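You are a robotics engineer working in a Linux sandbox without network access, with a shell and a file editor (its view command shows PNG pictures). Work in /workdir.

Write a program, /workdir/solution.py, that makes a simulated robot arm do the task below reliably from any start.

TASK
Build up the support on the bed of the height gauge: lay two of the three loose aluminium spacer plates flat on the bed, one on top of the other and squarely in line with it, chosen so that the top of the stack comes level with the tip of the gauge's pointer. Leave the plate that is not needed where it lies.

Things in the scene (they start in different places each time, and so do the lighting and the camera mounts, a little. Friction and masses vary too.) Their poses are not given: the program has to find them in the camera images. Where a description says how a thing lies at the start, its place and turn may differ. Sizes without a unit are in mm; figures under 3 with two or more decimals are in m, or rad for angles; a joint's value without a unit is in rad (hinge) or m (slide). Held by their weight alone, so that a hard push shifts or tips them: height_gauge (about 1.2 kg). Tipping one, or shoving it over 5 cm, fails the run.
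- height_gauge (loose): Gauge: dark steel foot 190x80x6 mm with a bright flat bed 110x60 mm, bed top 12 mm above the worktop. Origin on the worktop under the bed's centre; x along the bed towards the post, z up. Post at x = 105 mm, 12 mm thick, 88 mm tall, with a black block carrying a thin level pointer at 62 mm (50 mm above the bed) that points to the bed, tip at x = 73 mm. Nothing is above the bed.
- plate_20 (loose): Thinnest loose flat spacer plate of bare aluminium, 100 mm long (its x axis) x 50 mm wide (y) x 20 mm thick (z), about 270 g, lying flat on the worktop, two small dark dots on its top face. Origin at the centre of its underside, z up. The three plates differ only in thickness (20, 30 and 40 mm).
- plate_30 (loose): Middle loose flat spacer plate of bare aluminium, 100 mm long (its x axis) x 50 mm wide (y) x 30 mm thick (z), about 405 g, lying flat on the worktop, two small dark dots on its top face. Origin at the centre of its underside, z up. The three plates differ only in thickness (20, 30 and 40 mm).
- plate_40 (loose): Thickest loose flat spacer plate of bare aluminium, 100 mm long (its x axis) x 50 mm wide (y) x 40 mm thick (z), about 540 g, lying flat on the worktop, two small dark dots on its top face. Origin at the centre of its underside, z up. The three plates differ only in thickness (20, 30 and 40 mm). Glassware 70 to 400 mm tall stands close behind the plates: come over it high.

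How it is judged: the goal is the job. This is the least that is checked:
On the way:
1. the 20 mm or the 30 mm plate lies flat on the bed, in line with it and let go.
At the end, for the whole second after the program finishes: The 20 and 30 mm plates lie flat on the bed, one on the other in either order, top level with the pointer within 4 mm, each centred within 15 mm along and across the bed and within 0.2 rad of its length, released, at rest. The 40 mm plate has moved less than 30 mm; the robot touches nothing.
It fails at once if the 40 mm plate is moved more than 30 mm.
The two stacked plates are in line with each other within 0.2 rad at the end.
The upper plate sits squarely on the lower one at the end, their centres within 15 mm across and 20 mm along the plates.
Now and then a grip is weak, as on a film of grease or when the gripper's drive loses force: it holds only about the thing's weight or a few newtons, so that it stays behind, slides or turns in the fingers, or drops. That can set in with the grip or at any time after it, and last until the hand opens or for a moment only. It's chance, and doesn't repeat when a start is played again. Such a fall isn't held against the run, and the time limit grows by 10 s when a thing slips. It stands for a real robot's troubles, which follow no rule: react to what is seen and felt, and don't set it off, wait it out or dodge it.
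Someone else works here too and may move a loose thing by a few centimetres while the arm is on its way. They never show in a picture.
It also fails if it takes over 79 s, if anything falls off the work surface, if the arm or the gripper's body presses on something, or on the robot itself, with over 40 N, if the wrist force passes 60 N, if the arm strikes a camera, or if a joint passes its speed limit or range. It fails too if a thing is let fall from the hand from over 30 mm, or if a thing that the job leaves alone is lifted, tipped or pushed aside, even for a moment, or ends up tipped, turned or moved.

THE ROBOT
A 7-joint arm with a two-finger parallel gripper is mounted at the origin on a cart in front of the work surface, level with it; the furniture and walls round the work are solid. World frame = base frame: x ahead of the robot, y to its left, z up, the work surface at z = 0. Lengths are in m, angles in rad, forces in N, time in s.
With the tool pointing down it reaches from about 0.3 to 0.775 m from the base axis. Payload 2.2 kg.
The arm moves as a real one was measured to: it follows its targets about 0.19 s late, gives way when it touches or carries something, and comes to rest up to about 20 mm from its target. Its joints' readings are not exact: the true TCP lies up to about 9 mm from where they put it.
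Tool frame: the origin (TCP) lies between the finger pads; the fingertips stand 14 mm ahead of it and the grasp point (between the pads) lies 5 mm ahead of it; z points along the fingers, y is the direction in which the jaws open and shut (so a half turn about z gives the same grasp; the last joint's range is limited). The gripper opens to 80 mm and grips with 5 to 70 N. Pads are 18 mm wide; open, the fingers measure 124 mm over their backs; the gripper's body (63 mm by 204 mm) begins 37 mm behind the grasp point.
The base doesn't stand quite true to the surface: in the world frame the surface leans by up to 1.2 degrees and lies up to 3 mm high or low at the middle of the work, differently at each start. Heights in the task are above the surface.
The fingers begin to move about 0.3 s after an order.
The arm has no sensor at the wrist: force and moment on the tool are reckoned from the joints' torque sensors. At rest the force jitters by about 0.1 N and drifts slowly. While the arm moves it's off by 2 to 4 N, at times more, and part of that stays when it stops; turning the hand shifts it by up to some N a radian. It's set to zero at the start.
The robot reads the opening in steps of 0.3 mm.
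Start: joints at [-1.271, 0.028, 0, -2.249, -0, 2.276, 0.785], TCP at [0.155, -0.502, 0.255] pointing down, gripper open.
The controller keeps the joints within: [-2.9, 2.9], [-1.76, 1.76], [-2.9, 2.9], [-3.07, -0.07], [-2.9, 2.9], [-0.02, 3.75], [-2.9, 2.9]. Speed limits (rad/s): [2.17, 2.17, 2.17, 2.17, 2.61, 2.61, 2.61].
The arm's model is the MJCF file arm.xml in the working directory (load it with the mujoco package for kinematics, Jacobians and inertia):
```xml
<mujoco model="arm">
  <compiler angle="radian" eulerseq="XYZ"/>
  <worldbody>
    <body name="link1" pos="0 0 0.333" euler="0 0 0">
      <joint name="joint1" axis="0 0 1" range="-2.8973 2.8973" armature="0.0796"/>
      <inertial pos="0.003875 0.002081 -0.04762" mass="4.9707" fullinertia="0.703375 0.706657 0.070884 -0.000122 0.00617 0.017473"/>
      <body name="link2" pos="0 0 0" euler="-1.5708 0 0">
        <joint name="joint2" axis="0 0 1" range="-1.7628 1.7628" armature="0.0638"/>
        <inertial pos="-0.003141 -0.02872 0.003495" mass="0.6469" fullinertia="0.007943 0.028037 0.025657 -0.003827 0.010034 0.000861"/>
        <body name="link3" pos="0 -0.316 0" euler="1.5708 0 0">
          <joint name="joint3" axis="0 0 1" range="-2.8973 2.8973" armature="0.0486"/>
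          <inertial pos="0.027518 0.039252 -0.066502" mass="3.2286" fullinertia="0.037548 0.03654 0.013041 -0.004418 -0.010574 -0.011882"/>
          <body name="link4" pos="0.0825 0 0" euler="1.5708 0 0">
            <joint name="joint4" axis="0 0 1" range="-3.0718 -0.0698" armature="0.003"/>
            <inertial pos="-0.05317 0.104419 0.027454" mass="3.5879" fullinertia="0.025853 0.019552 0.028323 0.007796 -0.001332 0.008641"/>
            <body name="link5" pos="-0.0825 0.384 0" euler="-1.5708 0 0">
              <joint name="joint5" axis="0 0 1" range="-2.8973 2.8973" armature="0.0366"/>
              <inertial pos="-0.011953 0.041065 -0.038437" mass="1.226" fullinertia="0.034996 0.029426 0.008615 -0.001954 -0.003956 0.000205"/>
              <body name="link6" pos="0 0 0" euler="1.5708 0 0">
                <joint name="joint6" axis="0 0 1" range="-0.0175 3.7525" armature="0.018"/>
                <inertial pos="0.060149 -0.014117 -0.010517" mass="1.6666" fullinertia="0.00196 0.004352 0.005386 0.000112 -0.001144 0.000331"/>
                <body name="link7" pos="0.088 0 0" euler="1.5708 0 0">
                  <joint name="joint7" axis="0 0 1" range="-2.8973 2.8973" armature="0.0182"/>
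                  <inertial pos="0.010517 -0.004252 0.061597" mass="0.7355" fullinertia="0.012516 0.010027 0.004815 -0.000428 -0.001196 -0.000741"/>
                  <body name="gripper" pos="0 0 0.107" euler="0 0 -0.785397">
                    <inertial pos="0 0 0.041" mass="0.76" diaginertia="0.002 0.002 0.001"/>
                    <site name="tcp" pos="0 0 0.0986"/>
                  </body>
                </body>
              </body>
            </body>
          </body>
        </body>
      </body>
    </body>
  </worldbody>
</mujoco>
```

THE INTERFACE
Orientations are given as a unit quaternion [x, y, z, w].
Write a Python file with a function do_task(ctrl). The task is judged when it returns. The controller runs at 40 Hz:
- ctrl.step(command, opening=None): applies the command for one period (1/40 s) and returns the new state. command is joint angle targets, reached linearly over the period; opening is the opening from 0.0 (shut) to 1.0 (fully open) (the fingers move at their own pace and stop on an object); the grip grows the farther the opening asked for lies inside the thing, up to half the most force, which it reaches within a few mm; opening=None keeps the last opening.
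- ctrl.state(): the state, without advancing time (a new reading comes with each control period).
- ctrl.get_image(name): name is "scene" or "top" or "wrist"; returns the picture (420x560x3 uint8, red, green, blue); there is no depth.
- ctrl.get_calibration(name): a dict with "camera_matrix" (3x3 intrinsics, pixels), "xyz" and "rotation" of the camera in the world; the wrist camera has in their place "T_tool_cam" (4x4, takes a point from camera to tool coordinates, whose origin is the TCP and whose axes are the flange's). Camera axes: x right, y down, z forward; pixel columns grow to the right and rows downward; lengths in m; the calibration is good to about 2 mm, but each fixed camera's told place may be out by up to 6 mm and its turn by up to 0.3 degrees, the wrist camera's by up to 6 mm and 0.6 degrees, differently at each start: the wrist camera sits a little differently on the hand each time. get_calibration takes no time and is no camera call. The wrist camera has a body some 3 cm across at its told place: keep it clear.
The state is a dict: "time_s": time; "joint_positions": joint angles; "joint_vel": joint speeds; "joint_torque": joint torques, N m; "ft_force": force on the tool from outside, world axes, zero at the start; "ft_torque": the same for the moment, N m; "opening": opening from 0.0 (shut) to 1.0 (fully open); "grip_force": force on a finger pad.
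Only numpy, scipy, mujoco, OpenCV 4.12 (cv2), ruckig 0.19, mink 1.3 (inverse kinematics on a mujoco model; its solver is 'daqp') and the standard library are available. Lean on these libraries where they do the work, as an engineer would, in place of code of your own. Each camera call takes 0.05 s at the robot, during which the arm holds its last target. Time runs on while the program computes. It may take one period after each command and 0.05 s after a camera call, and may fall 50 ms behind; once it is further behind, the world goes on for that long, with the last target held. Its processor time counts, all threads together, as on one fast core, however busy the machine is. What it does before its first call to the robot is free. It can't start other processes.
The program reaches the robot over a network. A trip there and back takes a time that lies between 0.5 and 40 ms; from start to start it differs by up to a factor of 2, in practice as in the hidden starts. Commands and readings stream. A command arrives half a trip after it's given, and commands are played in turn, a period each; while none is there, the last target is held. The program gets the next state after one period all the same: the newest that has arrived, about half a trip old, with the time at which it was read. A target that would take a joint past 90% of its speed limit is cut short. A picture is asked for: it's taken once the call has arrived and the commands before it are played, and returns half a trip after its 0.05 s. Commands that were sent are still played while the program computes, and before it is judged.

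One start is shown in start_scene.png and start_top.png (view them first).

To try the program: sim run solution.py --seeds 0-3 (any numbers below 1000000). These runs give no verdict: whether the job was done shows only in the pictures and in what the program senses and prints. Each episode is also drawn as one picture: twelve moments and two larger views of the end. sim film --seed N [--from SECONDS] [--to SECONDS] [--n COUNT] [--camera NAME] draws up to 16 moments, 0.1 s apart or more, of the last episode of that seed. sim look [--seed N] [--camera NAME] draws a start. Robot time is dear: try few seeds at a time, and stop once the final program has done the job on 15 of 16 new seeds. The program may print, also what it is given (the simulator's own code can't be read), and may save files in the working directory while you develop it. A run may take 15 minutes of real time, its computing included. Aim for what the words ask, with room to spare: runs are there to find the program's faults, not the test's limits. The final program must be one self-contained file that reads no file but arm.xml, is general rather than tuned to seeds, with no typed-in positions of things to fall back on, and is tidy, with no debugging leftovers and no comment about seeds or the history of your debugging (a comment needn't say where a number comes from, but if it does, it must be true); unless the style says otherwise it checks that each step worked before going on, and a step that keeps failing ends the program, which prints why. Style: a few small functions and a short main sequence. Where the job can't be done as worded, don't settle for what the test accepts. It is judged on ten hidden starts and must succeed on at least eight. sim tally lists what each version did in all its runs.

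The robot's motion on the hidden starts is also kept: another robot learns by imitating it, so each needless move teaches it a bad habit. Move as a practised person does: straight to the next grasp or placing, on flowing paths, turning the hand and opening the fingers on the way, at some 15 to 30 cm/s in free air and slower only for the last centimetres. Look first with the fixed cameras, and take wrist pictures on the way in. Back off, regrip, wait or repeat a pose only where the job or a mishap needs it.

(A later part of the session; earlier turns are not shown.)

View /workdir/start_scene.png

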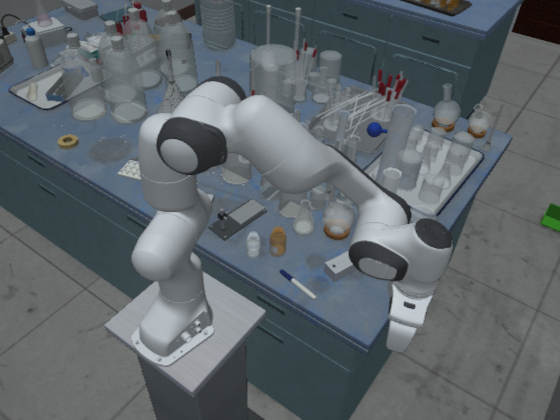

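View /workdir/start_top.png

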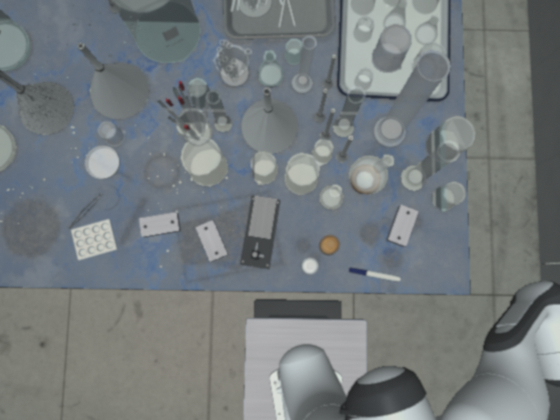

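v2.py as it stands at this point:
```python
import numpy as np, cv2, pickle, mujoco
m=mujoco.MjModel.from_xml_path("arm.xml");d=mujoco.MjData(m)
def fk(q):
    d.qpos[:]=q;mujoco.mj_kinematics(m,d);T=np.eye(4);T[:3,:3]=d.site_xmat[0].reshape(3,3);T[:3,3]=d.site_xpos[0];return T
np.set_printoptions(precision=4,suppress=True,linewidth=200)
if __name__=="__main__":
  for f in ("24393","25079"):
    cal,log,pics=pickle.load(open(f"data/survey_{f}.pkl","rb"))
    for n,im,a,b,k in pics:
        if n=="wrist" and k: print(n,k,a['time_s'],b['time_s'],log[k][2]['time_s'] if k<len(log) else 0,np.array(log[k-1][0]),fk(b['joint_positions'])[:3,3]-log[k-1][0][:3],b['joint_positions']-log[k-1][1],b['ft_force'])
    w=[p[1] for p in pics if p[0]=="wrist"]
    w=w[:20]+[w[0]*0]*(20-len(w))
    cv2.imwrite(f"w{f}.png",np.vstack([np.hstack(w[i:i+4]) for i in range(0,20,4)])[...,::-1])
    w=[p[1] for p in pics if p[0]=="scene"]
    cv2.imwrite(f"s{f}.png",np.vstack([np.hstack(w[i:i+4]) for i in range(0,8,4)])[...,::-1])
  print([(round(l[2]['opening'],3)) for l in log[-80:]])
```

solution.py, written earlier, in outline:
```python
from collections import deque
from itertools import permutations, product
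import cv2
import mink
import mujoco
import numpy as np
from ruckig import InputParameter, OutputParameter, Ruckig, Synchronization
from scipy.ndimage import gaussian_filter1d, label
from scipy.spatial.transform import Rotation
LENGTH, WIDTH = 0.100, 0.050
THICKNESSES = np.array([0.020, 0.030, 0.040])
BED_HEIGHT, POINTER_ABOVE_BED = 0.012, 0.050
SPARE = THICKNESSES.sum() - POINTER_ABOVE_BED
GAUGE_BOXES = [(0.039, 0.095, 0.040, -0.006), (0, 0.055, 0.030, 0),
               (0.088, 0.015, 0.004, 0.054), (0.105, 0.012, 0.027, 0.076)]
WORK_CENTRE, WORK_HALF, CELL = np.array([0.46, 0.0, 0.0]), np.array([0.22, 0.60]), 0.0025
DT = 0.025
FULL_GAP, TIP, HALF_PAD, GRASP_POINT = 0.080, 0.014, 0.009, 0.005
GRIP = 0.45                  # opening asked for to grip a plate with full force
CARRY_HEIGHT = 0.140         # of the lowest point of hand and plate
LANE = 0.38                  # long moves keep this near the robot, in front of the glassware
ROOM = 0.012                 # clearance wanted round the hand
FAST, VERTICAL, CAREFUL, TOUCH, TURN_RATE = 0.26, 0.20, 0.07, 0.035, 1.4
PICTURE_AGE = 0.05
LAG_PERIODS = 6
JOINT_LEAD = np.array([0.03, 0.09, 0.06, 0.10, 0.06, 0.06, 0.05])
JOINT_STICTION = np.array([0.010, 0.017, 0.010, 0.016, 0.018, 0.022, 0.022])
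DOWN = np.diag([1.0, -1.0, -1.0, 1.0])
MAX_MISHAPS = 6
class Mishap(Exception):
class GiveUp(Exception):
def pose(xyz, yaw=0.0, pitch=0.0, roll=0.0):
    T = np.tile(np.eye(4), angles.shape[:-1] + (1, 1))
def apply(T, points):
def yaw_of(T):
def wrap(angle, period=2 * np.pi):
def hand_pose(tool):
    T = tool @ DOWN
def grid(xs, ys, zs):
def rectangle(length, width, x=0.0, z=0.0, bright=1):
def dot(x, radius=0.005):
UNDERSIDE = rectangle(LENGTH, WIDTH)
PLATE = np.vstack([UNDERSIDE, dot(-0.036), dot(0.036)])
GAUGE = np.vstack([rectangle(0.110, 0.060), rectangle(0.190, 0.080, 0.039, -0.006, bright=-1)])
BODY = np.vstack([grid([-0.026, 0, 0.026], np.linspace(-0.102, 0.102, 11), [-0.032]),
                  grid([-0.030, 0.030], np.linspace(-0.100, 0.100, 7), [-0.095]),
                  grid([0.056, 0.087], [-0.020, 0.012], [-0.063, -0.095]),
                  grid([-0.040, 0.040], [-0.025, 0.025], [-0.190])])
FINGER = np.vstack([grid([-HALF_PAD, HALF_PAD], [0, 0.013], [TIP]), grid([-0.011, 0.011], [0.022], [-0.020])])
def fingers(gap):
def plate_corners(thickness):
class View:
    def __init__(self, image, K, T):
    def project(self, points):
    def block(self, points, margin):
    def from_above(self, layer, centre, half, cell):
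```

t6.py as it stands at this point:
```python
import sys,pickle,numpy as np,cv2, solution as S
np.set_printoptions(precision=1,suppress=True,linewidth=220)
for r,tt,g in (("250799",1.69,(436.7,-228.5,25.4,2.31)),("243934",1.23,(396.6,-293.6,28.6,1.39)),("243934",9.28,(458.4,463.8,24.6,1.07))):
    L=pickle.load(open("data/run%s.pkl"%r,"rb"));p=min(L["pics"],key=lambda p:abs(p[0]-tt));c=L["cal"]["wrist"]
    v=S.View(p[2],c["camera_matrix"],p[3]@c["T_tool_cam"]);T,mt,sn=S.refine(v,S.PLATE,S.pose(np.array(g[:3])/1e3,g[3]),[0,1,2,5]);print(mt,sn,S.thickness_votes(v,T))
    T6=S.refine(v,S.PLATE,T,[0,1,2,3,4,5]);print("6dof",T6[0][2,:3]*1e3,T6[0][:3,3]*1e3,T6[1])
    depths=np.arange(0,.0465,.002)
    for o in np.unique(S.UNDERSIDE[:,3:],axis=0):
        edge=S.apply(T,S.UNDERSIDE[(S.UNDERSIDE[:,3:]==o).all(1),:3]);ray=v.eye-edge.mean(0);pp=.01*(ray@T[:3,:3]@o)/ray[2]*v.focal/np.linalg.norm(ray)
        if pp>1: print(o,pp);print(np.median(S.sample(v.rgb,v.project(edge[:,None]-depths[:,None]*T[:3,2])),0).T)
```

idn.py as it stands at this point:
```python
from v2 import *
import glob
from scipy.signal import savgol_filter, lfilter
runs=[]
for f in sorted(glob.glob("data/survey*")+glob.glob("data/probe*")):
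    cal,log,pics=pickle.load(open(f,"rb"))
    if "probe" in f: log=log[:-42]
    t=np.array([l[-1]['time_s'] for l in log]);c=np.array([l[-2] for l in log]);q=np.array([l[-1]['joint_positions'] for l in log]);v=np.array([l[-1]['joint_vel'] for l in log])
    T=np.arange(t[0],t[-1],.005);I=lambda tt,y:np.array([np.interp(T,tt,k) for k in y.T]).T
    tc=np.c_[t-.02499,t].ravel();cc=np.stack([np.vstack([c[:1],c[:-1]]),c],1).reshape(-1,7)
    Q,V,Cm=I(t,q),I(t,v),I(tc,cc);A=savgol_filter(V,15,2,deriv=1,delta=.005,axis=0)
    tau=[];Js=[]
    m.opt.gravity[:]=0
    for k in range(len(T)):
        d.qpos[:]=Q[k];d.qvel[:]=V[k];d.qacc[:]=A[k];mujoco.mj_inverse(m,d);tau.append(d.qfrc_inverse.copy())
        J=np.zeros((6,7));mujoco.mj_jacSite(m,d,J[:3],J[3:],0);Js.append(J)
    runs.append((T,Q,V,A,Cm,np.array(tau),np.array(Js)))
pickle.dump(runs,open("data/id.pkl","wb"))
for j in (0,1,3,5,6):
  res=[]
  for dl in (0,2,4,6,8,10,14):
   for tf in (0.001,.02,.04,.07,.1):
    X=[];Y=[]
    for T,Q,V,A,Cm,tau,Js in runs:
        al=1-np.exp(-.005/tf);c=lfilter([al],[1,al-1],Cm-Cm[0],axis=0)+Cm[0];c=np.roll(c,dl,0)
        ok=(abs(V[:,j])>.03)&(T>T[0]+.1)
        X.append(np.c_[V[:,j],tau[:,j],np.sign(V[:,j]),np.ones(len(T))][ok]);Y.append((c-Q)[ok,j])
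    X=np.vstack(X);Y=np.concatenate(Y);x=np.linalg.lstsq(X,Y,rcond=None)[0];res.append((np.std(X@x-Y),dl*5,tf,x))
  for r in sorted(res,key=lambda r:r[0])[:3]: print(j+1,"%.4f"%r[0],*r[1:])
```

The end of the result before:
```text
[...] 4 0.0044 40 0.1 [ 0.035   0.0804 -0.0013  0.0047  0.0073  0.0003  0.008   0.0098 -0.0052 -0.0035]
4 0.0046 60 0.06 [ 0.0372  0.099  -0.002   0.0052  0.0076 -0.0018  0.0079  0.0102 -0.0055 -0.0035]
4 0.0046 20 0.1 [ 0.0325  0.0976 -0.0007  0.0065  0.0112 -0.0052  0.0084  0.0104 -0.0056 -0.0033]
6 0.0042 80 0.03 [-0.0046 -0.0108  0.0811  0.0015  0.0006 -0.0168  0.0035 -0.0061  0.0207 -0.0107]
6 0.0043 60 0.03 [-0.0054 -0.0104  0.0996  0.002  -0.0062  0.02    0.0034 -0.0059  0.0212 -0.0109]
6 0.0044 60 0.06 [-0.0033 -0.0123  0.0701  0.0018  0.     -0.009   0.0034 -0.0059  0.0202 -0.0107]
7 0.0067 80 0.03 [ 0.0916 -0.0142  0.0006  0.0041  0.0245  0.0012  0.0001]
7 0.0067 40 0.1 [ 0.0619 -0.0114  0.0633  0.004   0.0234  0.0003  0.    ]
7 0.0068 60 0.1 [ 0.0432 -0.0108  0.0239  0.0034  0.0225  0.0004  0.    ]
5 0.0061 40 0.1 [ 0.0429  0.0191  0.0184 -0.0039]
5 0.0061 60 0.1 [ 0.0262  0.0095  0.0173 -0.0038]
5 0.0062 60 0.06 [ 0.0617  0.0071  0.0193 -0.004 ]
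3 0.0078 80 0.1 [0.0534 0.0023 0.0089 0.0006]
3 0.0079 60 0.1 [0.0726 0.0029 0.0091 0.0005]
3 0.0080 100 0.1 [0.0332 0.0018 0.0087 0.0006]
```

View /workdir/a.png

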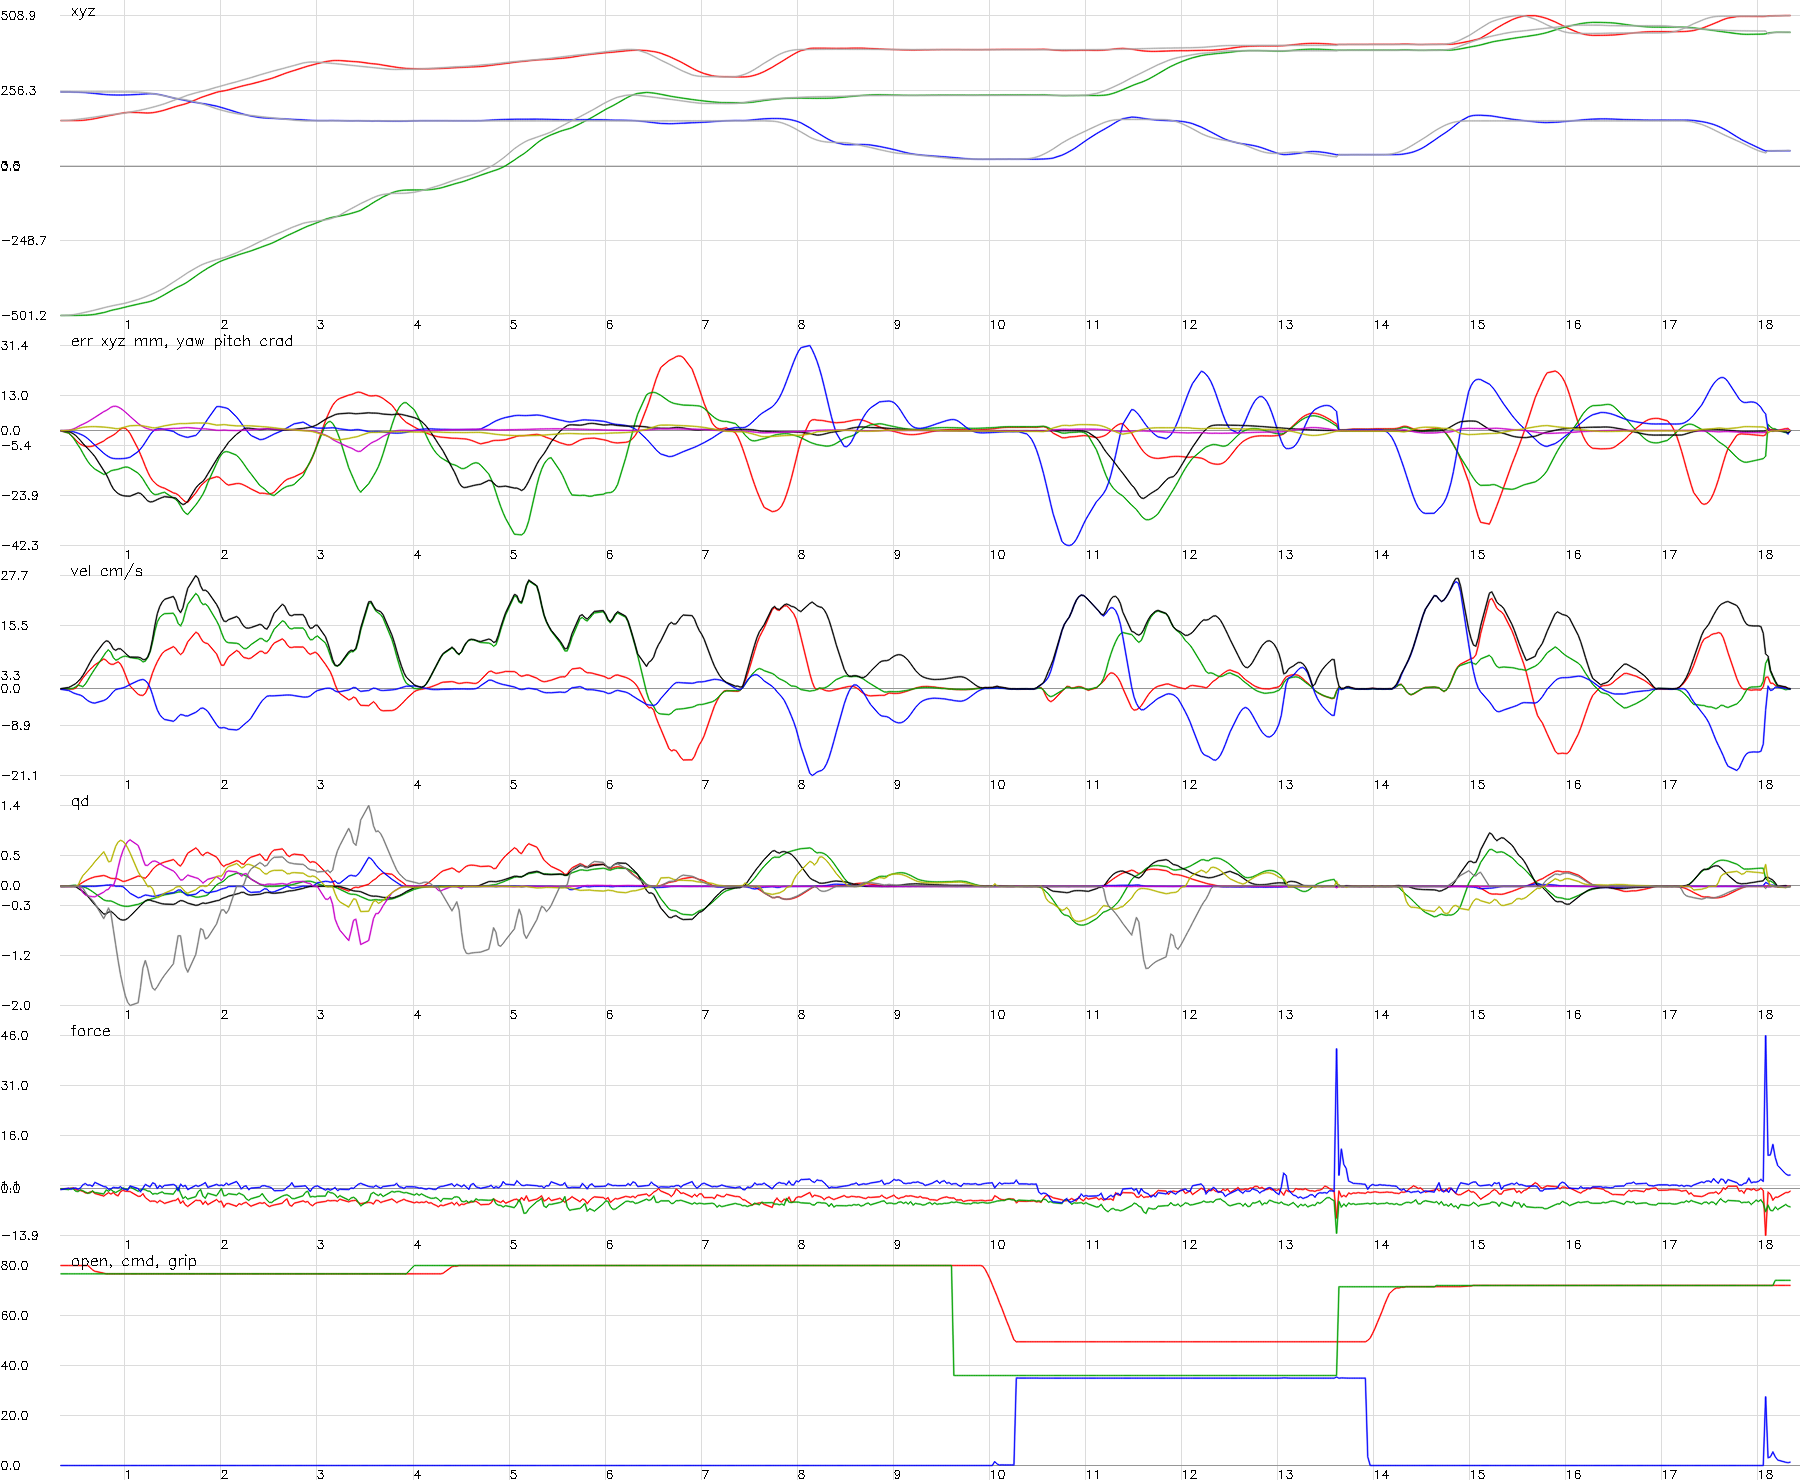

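```bash
cd /workdir; cat > t9.py <<'E'
import sys,pickle,numpy as np,cv2
L=pickle.load(open("data/run%s.pkl"%sys.argv[1],"rb"));o=[]
for t in sys.argv[2:]:
    p=min(L["pics"],key=lambda p:abs(p[0]-float(t)));im=cv2.convertScaleAbs(p[2][...,::-1],alpha=1.4);cv2.putText(im,"%.2f"%p[0],(5,20),0,.7,(0,255,255),2);o.append(im)
o+=[o[0]*0]*(-len(o)%3)
cv2.imwrite("b.png",np.vstack([np.hstack(o[i:i+3]) for i in range(0,len(o),3)]))
E
python t9.py 244920 1.71 1.93 2.13 3.75 3.98 4.38 14.96 15.18 16.57
cat > idn3.py <<'E'
from v2 import *
from scipy.signal import lfilter
from scipy.optimize import lsq_linear
runs=pickle.load(open("data/id.pkl","rb"))
for dl in (0,4,8,12,16):
  for tf in (0.001,.03,.06,.1):
    X=[];Y=[]
    for T,Q,V,A,Cm,tau,Js,g in runs:
        al=1-np.exp(-.005/tf);c=lfilter([al],[1,al-1],Cm-Cm[0],axis=0)+Cm[0];c=np.roll(c,dl,0);e=c-Q
        JJt=np.einsum('nij,nik->njk',Js[:,:3],Js[:,:3]);JJr=np.einsum('nij,nik->njk',Js[:,3:],Js[:,3:])
        for j in range(7):
            ok=(abs(V[:,j])>.04)&(T>T[0]+.2)&(g<1);I=np.eye(7)[j]
            X.append(np.c_[np.outer(e[:,j],I),np.outer(-V[:,j],I),np.outer(-np.sign(V[:,j]),I),np.outer(np.ones(len(T)),I),(JJt[:,j]*e).sum(1),(JJr[:,j]*e).sum(1),-(JJt[:,j]*V).sum(1),-(JJr[:,j]*V).sum(1)][ok]);Y.append(tau[ok,j])
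    X=np.vstack(X);Y=np.concatenate(Y);x=np.linalg.lstsq(X,Y,rcond=None)[0];print(dl*5,tf,"%.3f"%np.std(X@x-Y),x[:7].round(0),x[7:14].round(1),x[14:21].round(2),x[28:].round(1))
E
python idn3.py
```

View /workdir/b.png

```text
0 0.001 0.433 [12. 22.  9. -3.  3.  6.  1.] [2.2 4.7 1.2 0.3 0.4 1.2 0.3] [0.5  0.62 0.12 0.1  0.11 0.1  0.02] [151.   -0.2  23.5  -0.1]
0 0.03 0.377 [17. 26. 15. -2.  5. 10.  1.] [2.8 5.3 2.  0.7 0.6 1.6 0.2] [0.6  0.72 0.19 0.21 0.15 0.22 0.04] [197.3   1.   26.6   0.1]
0 0.06 0.342 [24. 32. 22.  1.  8. 17.  0.] [3.3 5.9 2.8 1.4 0.7 2.1 0.1] [0.7  0.84 0.28 0.35 0.22 0.39 0.06] [249.4   2.9  27.1   0.3]
0 0.1 0.325 [31. 40. 32.  6. 12. 24. -0.] [3.2 6.5 3.3 2.1 0.7 2.  0. ] [0.76 0.96 0.35 0.5  0.29 0.57 0.1 ] [300.9   5.   21.9   0.5]
20 0.001 0.400 [15. 25. 12. -2.  4.  9.  1.] [2.4 5.1 1.7 0.5 0.5 1.5 0.3] [0.55 0.69 0.16 0.17 0.13 0.17 0.03] [181.2   0.2  25.7  -0.1]
20 0.03 0.330 [23. 31. 21.  1.  8. 16.  0.] [3.3 5.9 2.8 1.3 0.8 2.1 0.1] [0.68 0.82 0.26 0.34 0.22 0.37 0.06] [239.8   2.6  28.5   0.3]
20 0.06 0.307 [32. 38. 33.  6. 12. 25. -0.] [ 3.9  6.8  4.   2.2  0.9  2.5 -0. ] [0.81 0.97 0.39 0.51 0.31 0.62 0.1 ] [299.6   5.3  27.2   0.6]
20 0.1 0.314 [38. 49. 43. 12. 16. 31. -0.] [ 3.4  7.3  4.1  2.9  0.7  2.  -0. ] [0.84 1.1  0.46 0.67 0.38 0.76 0.14] [345.9   7.4  18.7   0.6]
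40 0.001 0.349 [19. 29. 18. -1.  6. 13.  1.] [2.9 5.7 2.4 1.  0.7 1.9 0.2] [0.63 0.79 0.23 0.29 0.18 0.29 0.05] [220.6   1.4  27.9   0.1]
40 0.03 0.280 [31. 36. 32.  5. 13. 24.  0.] [4.1 6.7 4.2 2.2 1.1 2.7 0. ] [0.8  0.96 0.39 0.51 0.34 0.61 0.12] [290.7   5.6  29.2   0.7]
40 0.06 0.295 [42. 47. 47. 13. 18. 35. -0.] [ 4.5  7.9  5.3  3.4  1.1  2.9 -0.1] [0.93 1.14 0.55 0.72 0.43 0.89 0.17] [353.4   8.6  25.1   0.9]
40 0.1 0.343 [45. 59. 55. 18. 19. 36. -0.] [ 3.4  8.   4.5  3.5  0.5  1.7 -0.1] [0.89 1.26 0.57 0.82 0.41 0.89 0.18] [383.7   9.5  13.5   0.7]
60 0.001 0.287 [27. 35. 27.  3. 11. 20.  0.] [3.7 6.5 3.7 1.8 1.  2.4 0.1] [0.73 0.92 0.35 0.44 0.29 0.5  0.09] [267.1   4.2  29.    0.5]
60 0.03 0.279 [42. 45. 47. 13. 19. 35.  0.] [ 5.   7.9  5.9  3.4  1.4  3.2 -0. ] [0.92 1.13 0.56 0.71 0.48 0.92 0.2 ] [343.1   9.5  27.7   1.1]
60 0.06 0.355 [50. 60. 61. 19. 16. 42. -1.] [ 4.7  9.1  6.1  4.2  0.6  2.7 -0.2] [1.   1.36 0.7  0.88 0.38 1.07 0.18] [396.6  10.6  20.6   0.9]
60 0.1 0.426 [45. 68. 58. 17. 14. 36. -1.] [ 2.6  8.   4.   3.1  0.   1.  -0.1] [0.84 1.36 0.59 0.83 0.32 0.86 0.15] [404.8   9.9   7.5   0.5]
80 0.001 0.284 [37. 42. 40.  9. 17. 30.  1.] [4.6 7.5 5.3 2.9 1.4 3.  0. ] [0.82 1.08 0.5  0.62 0.42 0.79 0.17] [313.3   8.   27.9   1. ]
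80 0.03 0.389 [46. 58. 59. 16. 11. 41. -2.] [ 4.9  9.2  6.6  3.9  0.4  3.1 -0.2] [0.94 1.36 0.67 0.83 0.29 1.05 0.14] [374.6   9.4  23.5   0.9]
80 0.06 0.484 [44. 71. 60. 15.  4. 39. -4.] [ 3.4  9.5  5.   3.3 -0.2  1.8 -0.3] [0.91 1.51 0.68 0.83 0.14 0.94 0.07] [407.3   8.8  14.7   0.5]
80 0.1 0.533 [35. 66. 47.  7.  8. 30. -3.] [ 1.3  6.6  2.6  1.6 -0.3  0.3 -0.1] [0.69 1.27 0.45 0.67 0.19 0.7  0.09] [405.4   8.6   2.4   0.2]
```

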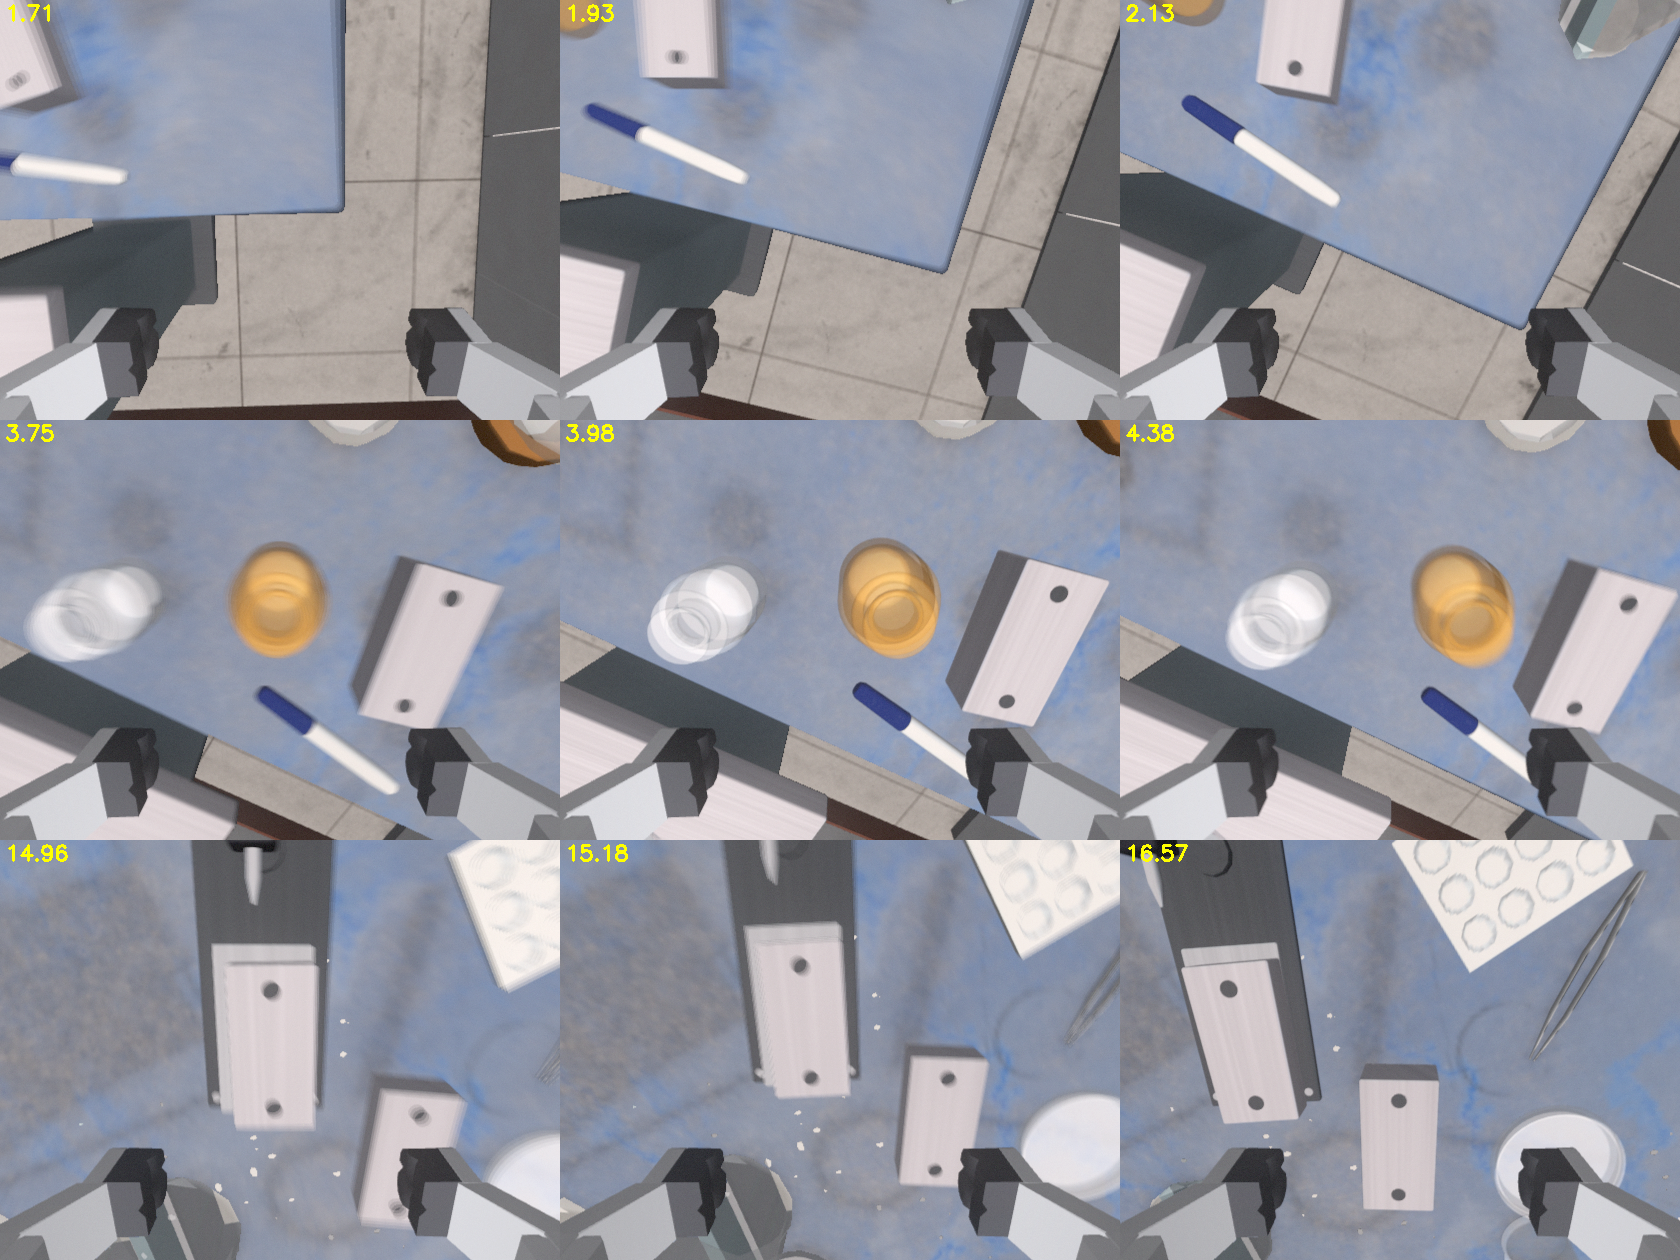

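```bash
cd /workdir; cat > t10.py <<'E'
import sys,pickle,numpy as np,cv2,glob, solution as S
from solution import *
def sides(view,T):
    depths=np.arange(-0.012,0.0525,0.0005);out={}
    for k,outward in enumerate(np.unique(UNDERSIDE[:, 3:], axis=0)):
        edge = apply(T, UNDERSIDE[(UNDERSIDE[:, 3:] == outward).all(1), :3])
        ray = view.eye - edge.mean(0); slant=ray @ T[:3, :3] @ outward / (ray@T[:3,2])
        pixels = view.project(edge[:, None] - depths[:, None] * T[:3, 2])
        seen = sample(view.clear, pixels).min(1) > 0.99
        if slant<.12 or seen.sum() < 8: continue
        colour = np.median(sample(view.rgb, pixels[seen]), axis=0)
        slope = np.linalg.norm(gaussian_filter1d(colour, 2, axis=0, order=1), axis=1)
        top, _, tc = edge_centre(depths, slope, -0.006, 0.006)
        bottom, blur, c = edge_centre(depths, slope, 0.014, 0.047)
        out[k]=(slant,top*1e3,bottom*1e3,blur*1e3,c)
    return out
TR={"250799":dict(a=20,b=30,c=40),"243934":dict(a=30,b=20,c=40),"244920":dict(a=30,b=40,c=20),"259733":dict(a=30,b=20,c=40),"235524":dict(a=40,b=20,c=30),"233165":dict(c=30)}
for r,tr in TR.items():
    L=pickle.load(open("data/run%s.pkl"%r,"rb"));c=L["cal"]["wrist"];print(r);G=None
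    for l in L["ev"]:
        if l[0]=="=":continue
        t=float(l.split()[0]);p=min(L["pics"],key=lambda p:abs(p[0]-t))
        for s in l.split("|")[1:]:
            s=s.split()
            if s[0]=="G": G=np.array(s[1:3],float)
            if s[0] in tr and (G is None or np.linalg.norm(G-np.array(s[1:3],float))>40):
                v=View(p[2],c["camera_matrix"],p[3]@c["T_tool_cam"]);v.clear[385:]=0
                for f in fingers(np.array(p[4]*.08)): v.block(apply(p[3],np.vstack([f,f-[0,0,.015]])),12)
                if "held" in l: v.clear[60:,180:420]=0
                T,m,sn=refine(v,PLATE,pose(np.array(s[1:4],float)/1e3,float(s[4][1:])),[0,1,2,5]);T6,m6,_=refine(v,PLATE,T,[0,1,2,3,4,5])
                a,b=sides(v,T),sides(v,T6)
                for k in a:
                    if a[k][0]>.17 and k in b: print("  %5.2f %s t%d seen%.2f q%.2f/%.2f sl%.2f top%4.1f blur%4.1f c%3.0f err4 %5.1f err6 %5.1f"%(t,s[0],tr[s[0]],sn,m/sn,m6/sn,a[k][0],a[k][1],a[k][3],a[k][4],a[k][2]-a[k][1]-tr[s[0]],b[k][2]-b[k][1]-tr[s[0]]),(T6[:2,2]*1e3).round(),"z %.0f %.0f"%(T[2,3]*1e3,T6[2,3]*1e3))
E
python t10.py
```

```bash
cd /workdir; cat > plant.py <<'E'
import numpy as np, mujoco, pickle
H=.005
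X0=np.r_[40,30,50,25,35,25,10, 4,6,5,5,3,2,1, 400,15,37,2, .95,1.1,.6,.8,.5,.9,.25, 0,0,0,0,0,0,0, .05,.03]
class Plant:
    def __init__(s,x,q0):
        s.m=mujoco.MjModel.from_xml_path("arm.xml");s.m.opt.gravity[:]=0;s.m.opt.timestep=H;s.m.opt.integrator=3
        s.x=x;s.m.dof_damping[:]=x[7:14];s.m.dof_frictionloss[:]=abs(x[18:25]);s.m.dof_solimp[:,:2]=.999;s.m.dof_solref[:,0]=.01
        s.d=mujoco.MjData(s.m);s.d.qpos[:]=q0;s.f=np.array(q0,float);s.J=np.zeros((6,7));mujoco.mj_forward(s.m,s.d)
        s.kx=np.repeat(x[14:16],3);s.kd=np.repeat(x[16:18],3);s.al=1-np.exp(-H/max(x[33],1e-3))
    def step(s,c,load=0):
        d=s.d;s.f+=s.al*(c-s.f);mujoco.mj_jacSite(s.m,d,s.J[:3],s.J[3:],0);e=s.f-d.qpos;J=s.J
        D=J.T*s.kd@J
        s.m.dof_damping[:]=s.x[7:14]+np.diag(D)
        d.qfrc_applied[:]=s.x[:7]*e+J.T@(s.kx*(J@e))-D@d.qvel+np.diag(D)*d.qvel+s.x[25:32]-J[2]*load
        mujoco.mj_step(s.m,d)
def sim(x,run):
    T,Q,V,A,Cm,tau,Js,g=run;p=Plant(x,Q[0]);c=np.array([np.interp(T-x[32],T,k) for k in Cm.T]).T;out=[]
    for k in range(len(T)): out.append(p.d.qpos.copy());p.step(c[k],3.3*(g[k]>10))
    return np.array(out)
def res(x): return np.concatenate([(sim(x,r)-r[1])[::5].ravel() for r in runs]+[(x-X0)/SC*.01])
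SC=np.r_[X0[:25],[1]*7,.05,.05]
if __name__=="__main__":
    from multiprocessing import Pool
    runs=pickle.load(open("data/id.pkl","rb"));runs=[runs[0],tuple(a[:3500] for a in runs[2]),runs[3],runs[4]]
    x=X0.copy();x[25:32]=[.5,1.5,0,.3,.1,.4,0]
    with Pool(4) as P:
        for it in range(6):
            R=P.map(res,[x]+[x+.03*SC*np.eye(len(x))[k] for k in range(len(x))]);r=R[0];J=(np.array(R[1:])-r).T/.03
            print(it,np.std(r[:-34].reshape(-1,7),0).round(4),flush=True)
            st=[np.linalg.solve(J.T@J+l*np.eye(len(x)),-J.T@r)*SC for l in (1e-4,1e-3,1e-2,1e-1)]
            x=x+st[np.argmin([q@q for q in P.map(res,[x+s for s in st])])]
    np.set_printoptions(precision=3,suppress=True);print(x);np.save("data/plant.npy",x)
E
time OMP_NUM_THREADS=1 python plant.py
```

```text
250799
   1.36 b t30 seen0.75 q1.00/0.98 sl0.59 top 0.1 blur 4.0 c 78 err4  -1.1 err6  -0.3 [-28.   6.] z 23 24
   1.59 b t30 seen0.80 q1.00/0.99 sl0.45 top-0.0 blur 4.0 c 76 err4  -1.1 err6  -2.5 [ 1. 25.] z 24 27
   1.96 b t30 seen1.00 q1.00/1.00 sl0.27 top 0.1 blur 8.5 c 72 err4  -1.9 err6  -2.4 [-9. 14.] z 25 26
  10.13 a t20 seen0.44 q0.95/0.97 sl0.44 top-0.4 blur 3.0 c 68 err4  -1.1 err6   4.0 [-28. -84.] z 30 29
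  10.52 a t20 seen0.78 q0.96/0.96 sl0.23 top-0.2 blur 7.0 c 73 err4  -1.4 err6  -2.7 [-31.   7.] z 28 29
243934
   0.38 a t30 seen0.50 q1.00/1.00 sl0.46 top 0.2 blur 4.5 c 66 err4  -3.5 err6  -0.0 [-47.  16.] z 26 29
   0.72 a t30 seen0.69 q1.00/0.98 sl0.83 top 0.1 blur 4.0 c 69 err4  -1.2 err6  -2.1 [-29.  20.] z 29 32
   0.72 a t30 seen0.69 q1.00/0.98 sl0.45 top 0.3 blur 4.0 c 65 err4  -3.7 err6  -1.7 [-29.  20.] z 29 32
   1.46 a t30 seen0.65 q1.00/0.98 sl0.45 top-0.1 blur 4.5 c 65 err4  -1.1 err6  -0.7 [-19.   1.] z 29 29
   1.46 a t30 seen0.65 q1.00/0.98 sl0.17 top 0.5 blur 9.0 c 66 err4  -7.2 err6  -4.0 [-19.   1.] z 29 29
   6.22 c t40 seen0.48 q1.00/1.02 sl0.70 top-0.2 blur 3.0 c 61 err4  -0.8 err6   5.4 [-55. -79.] z 41 39
   7.71 c t40 seen0.68 q0.75/0.98 sl0.60 top-0.2 blur 3.0 c 54 err4   0.2 err6  -3.8 [-56. -40.] z 36 43
  10.08 c t40 seen0.34 q1.00/1.00 sl0.65 top-0.3 blur 3.0 c 55 err4  -1.7 err6  -1.7 [-34.  -8.] z 45 44
  10.29 c t40 seen0.67 q0.98/0.98 sl0.52 top 0.0 blur 4.0 c 62 err4   0.0 err6  -4.6 [-18. -46.] z 39 44
  10.29 c t40 seen0.67 q0.98/0.98 sl0.27 top-0.2 blur 7.5 c 55 err4   6.5 err6  -0.4 [-18. -46.] z 39 44
  10.67 c t40 seen0.93 q1.00/1.02 sl0.23 top 0.2 blur 6.5 c 58 err4   1.2 err6  -4.7 [-31. -35.] z 39 41
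  11.05 c t40 seen0.90 q0.99/0.99 sl0.41 top-0.1 blur 4.0 c 59 err4  -0.4 err6  -2.8 [-31. -24.] z 40 41
  16.50 c t40 seen0.26 q1.00/1.04 sl0.80 top-0.2 blur 3.0 c 53 err4  -0.7 err6  -2.8 [-15. -44.] z 39 39
  16.86 c t40 seen1.00 q0.89/0.97 sl0.28 top-0.4 blur 7.0 c 52 err4   6.8 err6  -0.7 [-33. -24.] z 38 41
244920
   1.93 b t40 seen0.50 q0.95/1.02 sl0.23 top-0.4 blur 8.5 c 58 err4  -3.8 err6  -7.5 [ 50. -69.] z 47 39
   1.93 b t40 seen0.50 q0.95/1.02 sl0.33 top 0.0 blur 6.5 c 14 err4 -20.2 err6 -22.4 [ 50. -69.] z 47 39
   2.13 b t40 seen0.52 q0.91/0.96 sl0.21 top-2.8 blur19.0 c 51 err4  -6.4 err6   5.8 [ 16. -64.] z 42 38
   3.75 b t40 seen0.89 q0.83/0.91 sl0.42 top-1.3 blur16.5 c 60 err4  -3.5 err6   7.2 [-66. 101.] z 41 43
   3.98 b t40 seen0.78 q1.00/0.99 sl0.55 top 0.0 blur 3.5 c 54 err4  -1.2 err6  -2.8 [ -9. -18.] z 40 42
   4.38 b t40 seen0.67 q0.90/0.93 sl0.60 top-0.4 blur 5.5 c 54 err4  -2.9 err6   4.7 [-54.  49.] z 44 35
   5.50 c t20 seen0.49 q0.98/0.93 sl0.27 top 0.0 blur 5.0 c 55 err4  -3.6 err6  -2.5 [-15.   4.] z 27 25
   7.08 c t20 seen0.89 q0.79/0.92 sl0.34 top-1.3 blur10.5 c 54 err4  -5.3 err6  -0.7 [-58. -39.] z 35 30
   7.33 c t20 seen0.89 q0.97/1.01 sl0.40 top 0.3 blur 3.5 c 50 err4  -3.5 err6  -2.9 [ -8. -10.] z 29 29
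  14.96 a t30 seen0.65 q0.84/0.91 sl0.36 top-3.8 blur15.0 c 48 err4  -8.6 err6  -3.7 [ 19. -83.] z 58 57
  14.96 a t30 seen0.65 q0.84/0.91 sl0.47 top-2.5 blur11.0 c 49 err4  -7.5 err6  -9.9 [ 19. -83.] z 58 57
  15.18 a t30 seen0.85 q0.88/0.89 sl0.23 top-1.4 blur12.5 c 42 err4  -7.7 err6  -2.3 [-34. -29.] z 48 46
  15.18 a t30 seen0.85 q0.88/0.89 sl0.38 top-1.4 blur10.5 c 47 err4  -6.6 err6  -4.3 [-34. -29.] z 48 46
  15.41 a t30 seen1.00 q0.77/0.86 sl0.19 top-1.2 blur24.0 c 45 err4  -9.5 err6  -5.4 [-55.  15.] z 46 43
  16.33 a t30 seen1.00 q0.98/1.00 sl0.47 top 0.8 blur 4.0 c 46 err4  -3.8 err6  -1.0 [-42. -20.] z 45 42
  16.57 a t30 seen1.00 q0.97/1.00 sl0.46 top 0.8 blur 4.5 c 45 err4  -4.0 err6  -1.2 [-40. -22.] z 44 42
  16.78 a t30 seen1.00 q0.98/1.00 sl0.42 top 0.8 blur 5.0 c 46 err4  -4.0 err6  -1.2 [-41. -21.] z 44 42
  17.02 a t30 seen1.00 q0.98/1.00 sl0.39 top 0.8 blur 4.5 c 46 err4  -4.0 err6  -0.2 [-44. -18.] z 45 42
  17.38 a t30 seen1.00 q1.00/1.00 sl0.37 top 0.8 blur 5.5 c 43 err4  -4.6 err6  -1.1 [-37.  -6.] z 44 41
  18.26 a t30 seen0.53 q0.81/0.96 sl0.20 top 0.1 blur 5.0 c 47 err4  -4.2 err6  -0.8 [ 34. 183.] z 42 46
259733
   2.35 a t30 seen0.58 q1.00/1.00 sl0.18 top 0.2 blur12.5 c 41 err4   1.9 err6  -0.6 [18.  2.] z 34 34
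   3.92 a t30 seen0.92 q1.00/1.00 sl0.26 top 0.0 blur 8.5 c 54 err4  -4.4 err6  -3.0 [ 0. 16.] z 39 38
   4.12 a t30 seen0.88 q1.00/1.00 sl0.38 top-0.1 blur 4.0 c 53 err4  -3.3 err6  -4.1 [13. -1.] z 39 39
   4.12 a t30 seen0.88 q1.00/1.00 sl0.17 top 0.4 blur 9.5 c 41 err4  -3.1 err6  -1.5 [13. -1.] z 39 39
   4.33 a t30 seen0.89 q1.00/1.00 sl0.37 top-0.0 blur 4.0 c 52 err4  -3.4 err6  -4.5 [12. -8.] z 39 40
   4.71 a t30 seen1.00 q1.00/1.00 sl0.28 top 0.1 blur 6.0 c 52 err4  -3.6 err6  -3.3 [-2.  3.] z 38 38
  13.75 b t20 seen0.51 q0.91/0.89 sl0.36 top-1.0 blur 9.0 c 37 err4  -3.1 err6  -0.3 [ 32. -18.] z 27 24
  13.95 b t20 seen0.60 q1.00/1.00 sl0.27 top-0.4 blur 7.0 c 40 err4  -2.2 err6  -0.8 [  8. -31.] z 23 22
  14.30 c t40 seen0.45 q0.90/0.90 sl0.32 top 0.1 blur 4.5 c 61 err4  -2.8 err6   1.8 [-33.  16.] z 45 45
  14.68 c t40 seen0.41 q0.94/1.00 sl0.45 top-0.2 blur 4.0 c 59 err4  -2.4 err6  -1.4 [ -4. -43.] z 42 46
  17.67 c t40 seen0.41 q1.00/1.00 sl0.48 top-0.0 blur 3.5 c 57 err4  -2.3 err6   1.5 [-25. -59.] z 44 48
  18.02 c t40 seen0.42 q0.97/0.97 sl0.59 top 0.0 blur 3.0 c 57 err4  -2.0 err6   3.4 [-42. -63.] z 44 47
  18.38 c t40 seen0.44 q1.00/1.00 sl0.71 top 0.2 blur 3.0 c 50 err4  -1.7 err6   4.2 [-63. -41.] z 43 46
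235524
   1.33 c t30 seen0.47 q0.85/0.85 sl0.73 top-1.2 blur 9.5 c 53 err4  -2.0 err6  -1.2 [ -2. -11.] z 25 22
   1.54 c t30 seen0.83 q0.84/0.86 sl0.60 top-0.5 blur 9.0 c 51 err4  -2.3 err6  -0.4 [-40. -28.] z 28 27
   1.92 c t30 seen1.00 q0.83/0.89 sl0.44 top-0.4 blur 6.5 c 46 err4  -2.4 err6  -3.7 [-38.  27.] z 31 32
   3.01 c t30 seen0.93 q0.93/1.02 sl0.21 top 0.1 blur 7.0 c 47 err4   5.3 err6   1.1 [-21.   2.] z 29 29
   7.01 b t20 seen0.58 q0.86/0.90 sl0.85 top-1.1 blur 7.5 c 30 err4  -2.4 err6  -2.3 [-42. -27.] z 30 30
  10.06 b t20 seen0.76 q0.72/0.90 sl0.55 top-1.6 blur10.0 c 26 err4  -3.9 err6  -0.3 [-12. -68.] z 36 27
  10.41 b t20 seen1.00 q0.81/0.81 sl0.33 top-0.5 blur 8.0 c 35 err4  -2.0 err6  -3.6 [-43.   6.] z 26 29
233165
   0.38 c t30 seen0.47 q1.00/1.00 sl1.08 top 0.4 blur 3.0 c 45 err4  -1.0 err6   0.7 [-43. -25.] z 40 38
   0.72 c t30 seen0.44 q1.00/1.00 sl1.07 top 0.4 blur 3.0 c 45 err4  -1.0 err6   1.2 [-41. -35.] z 40 37
   1.46 c t30 seen0.50 q1.00/1.00 sl0.70 top 0.2 blur 3.0 c 48 err4  -0.7 err6   1.5 [-28. -30.] z 37 37
   1.82 c t30 seen0.42 q1.00/1.00 sl0.45 top 0.3 blur 4.0 c 48 err4  -0.4 err6   4.3 [-30. -45.] z 37 37
```

```text
0 [0.0058 0.0045 0.004  0.0043 0.0065 0.0064 0.0148]
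1 [0.0032 0.0039 0.0016 0.0035 0.0021 0.0035 0.0045]
2 [0.0031 0.004  0.0015 0.0034 0.0016 0.0031 0.0043]
3 [0.0031 0.004  0.0015 0.0034 0.0016 0.0031 0.0043]
4 [0.0031 0.004  0.0015 0.0034 0.0016 0.0031 0.0043]
5 [0.0031 0.004  0.0015 0.0034 0.0016 0.0031 0.0043]
[ 48.839  37.913  50.525  29.042  37.383  48.947  11.57    6.345   7.734
   5.822   5.95    3.111   4.856   1.341 316.247  16.881  24.35    2.158
   1.057   1.027   0.894   0.928   0.896   1.296   0.575   0.353   1.606
  -0.331  -0.583   0.093   0.323   0.005   0.057   0.024]

real	0m59.811s
user	3m42.934s
sys	0m0.463s
```

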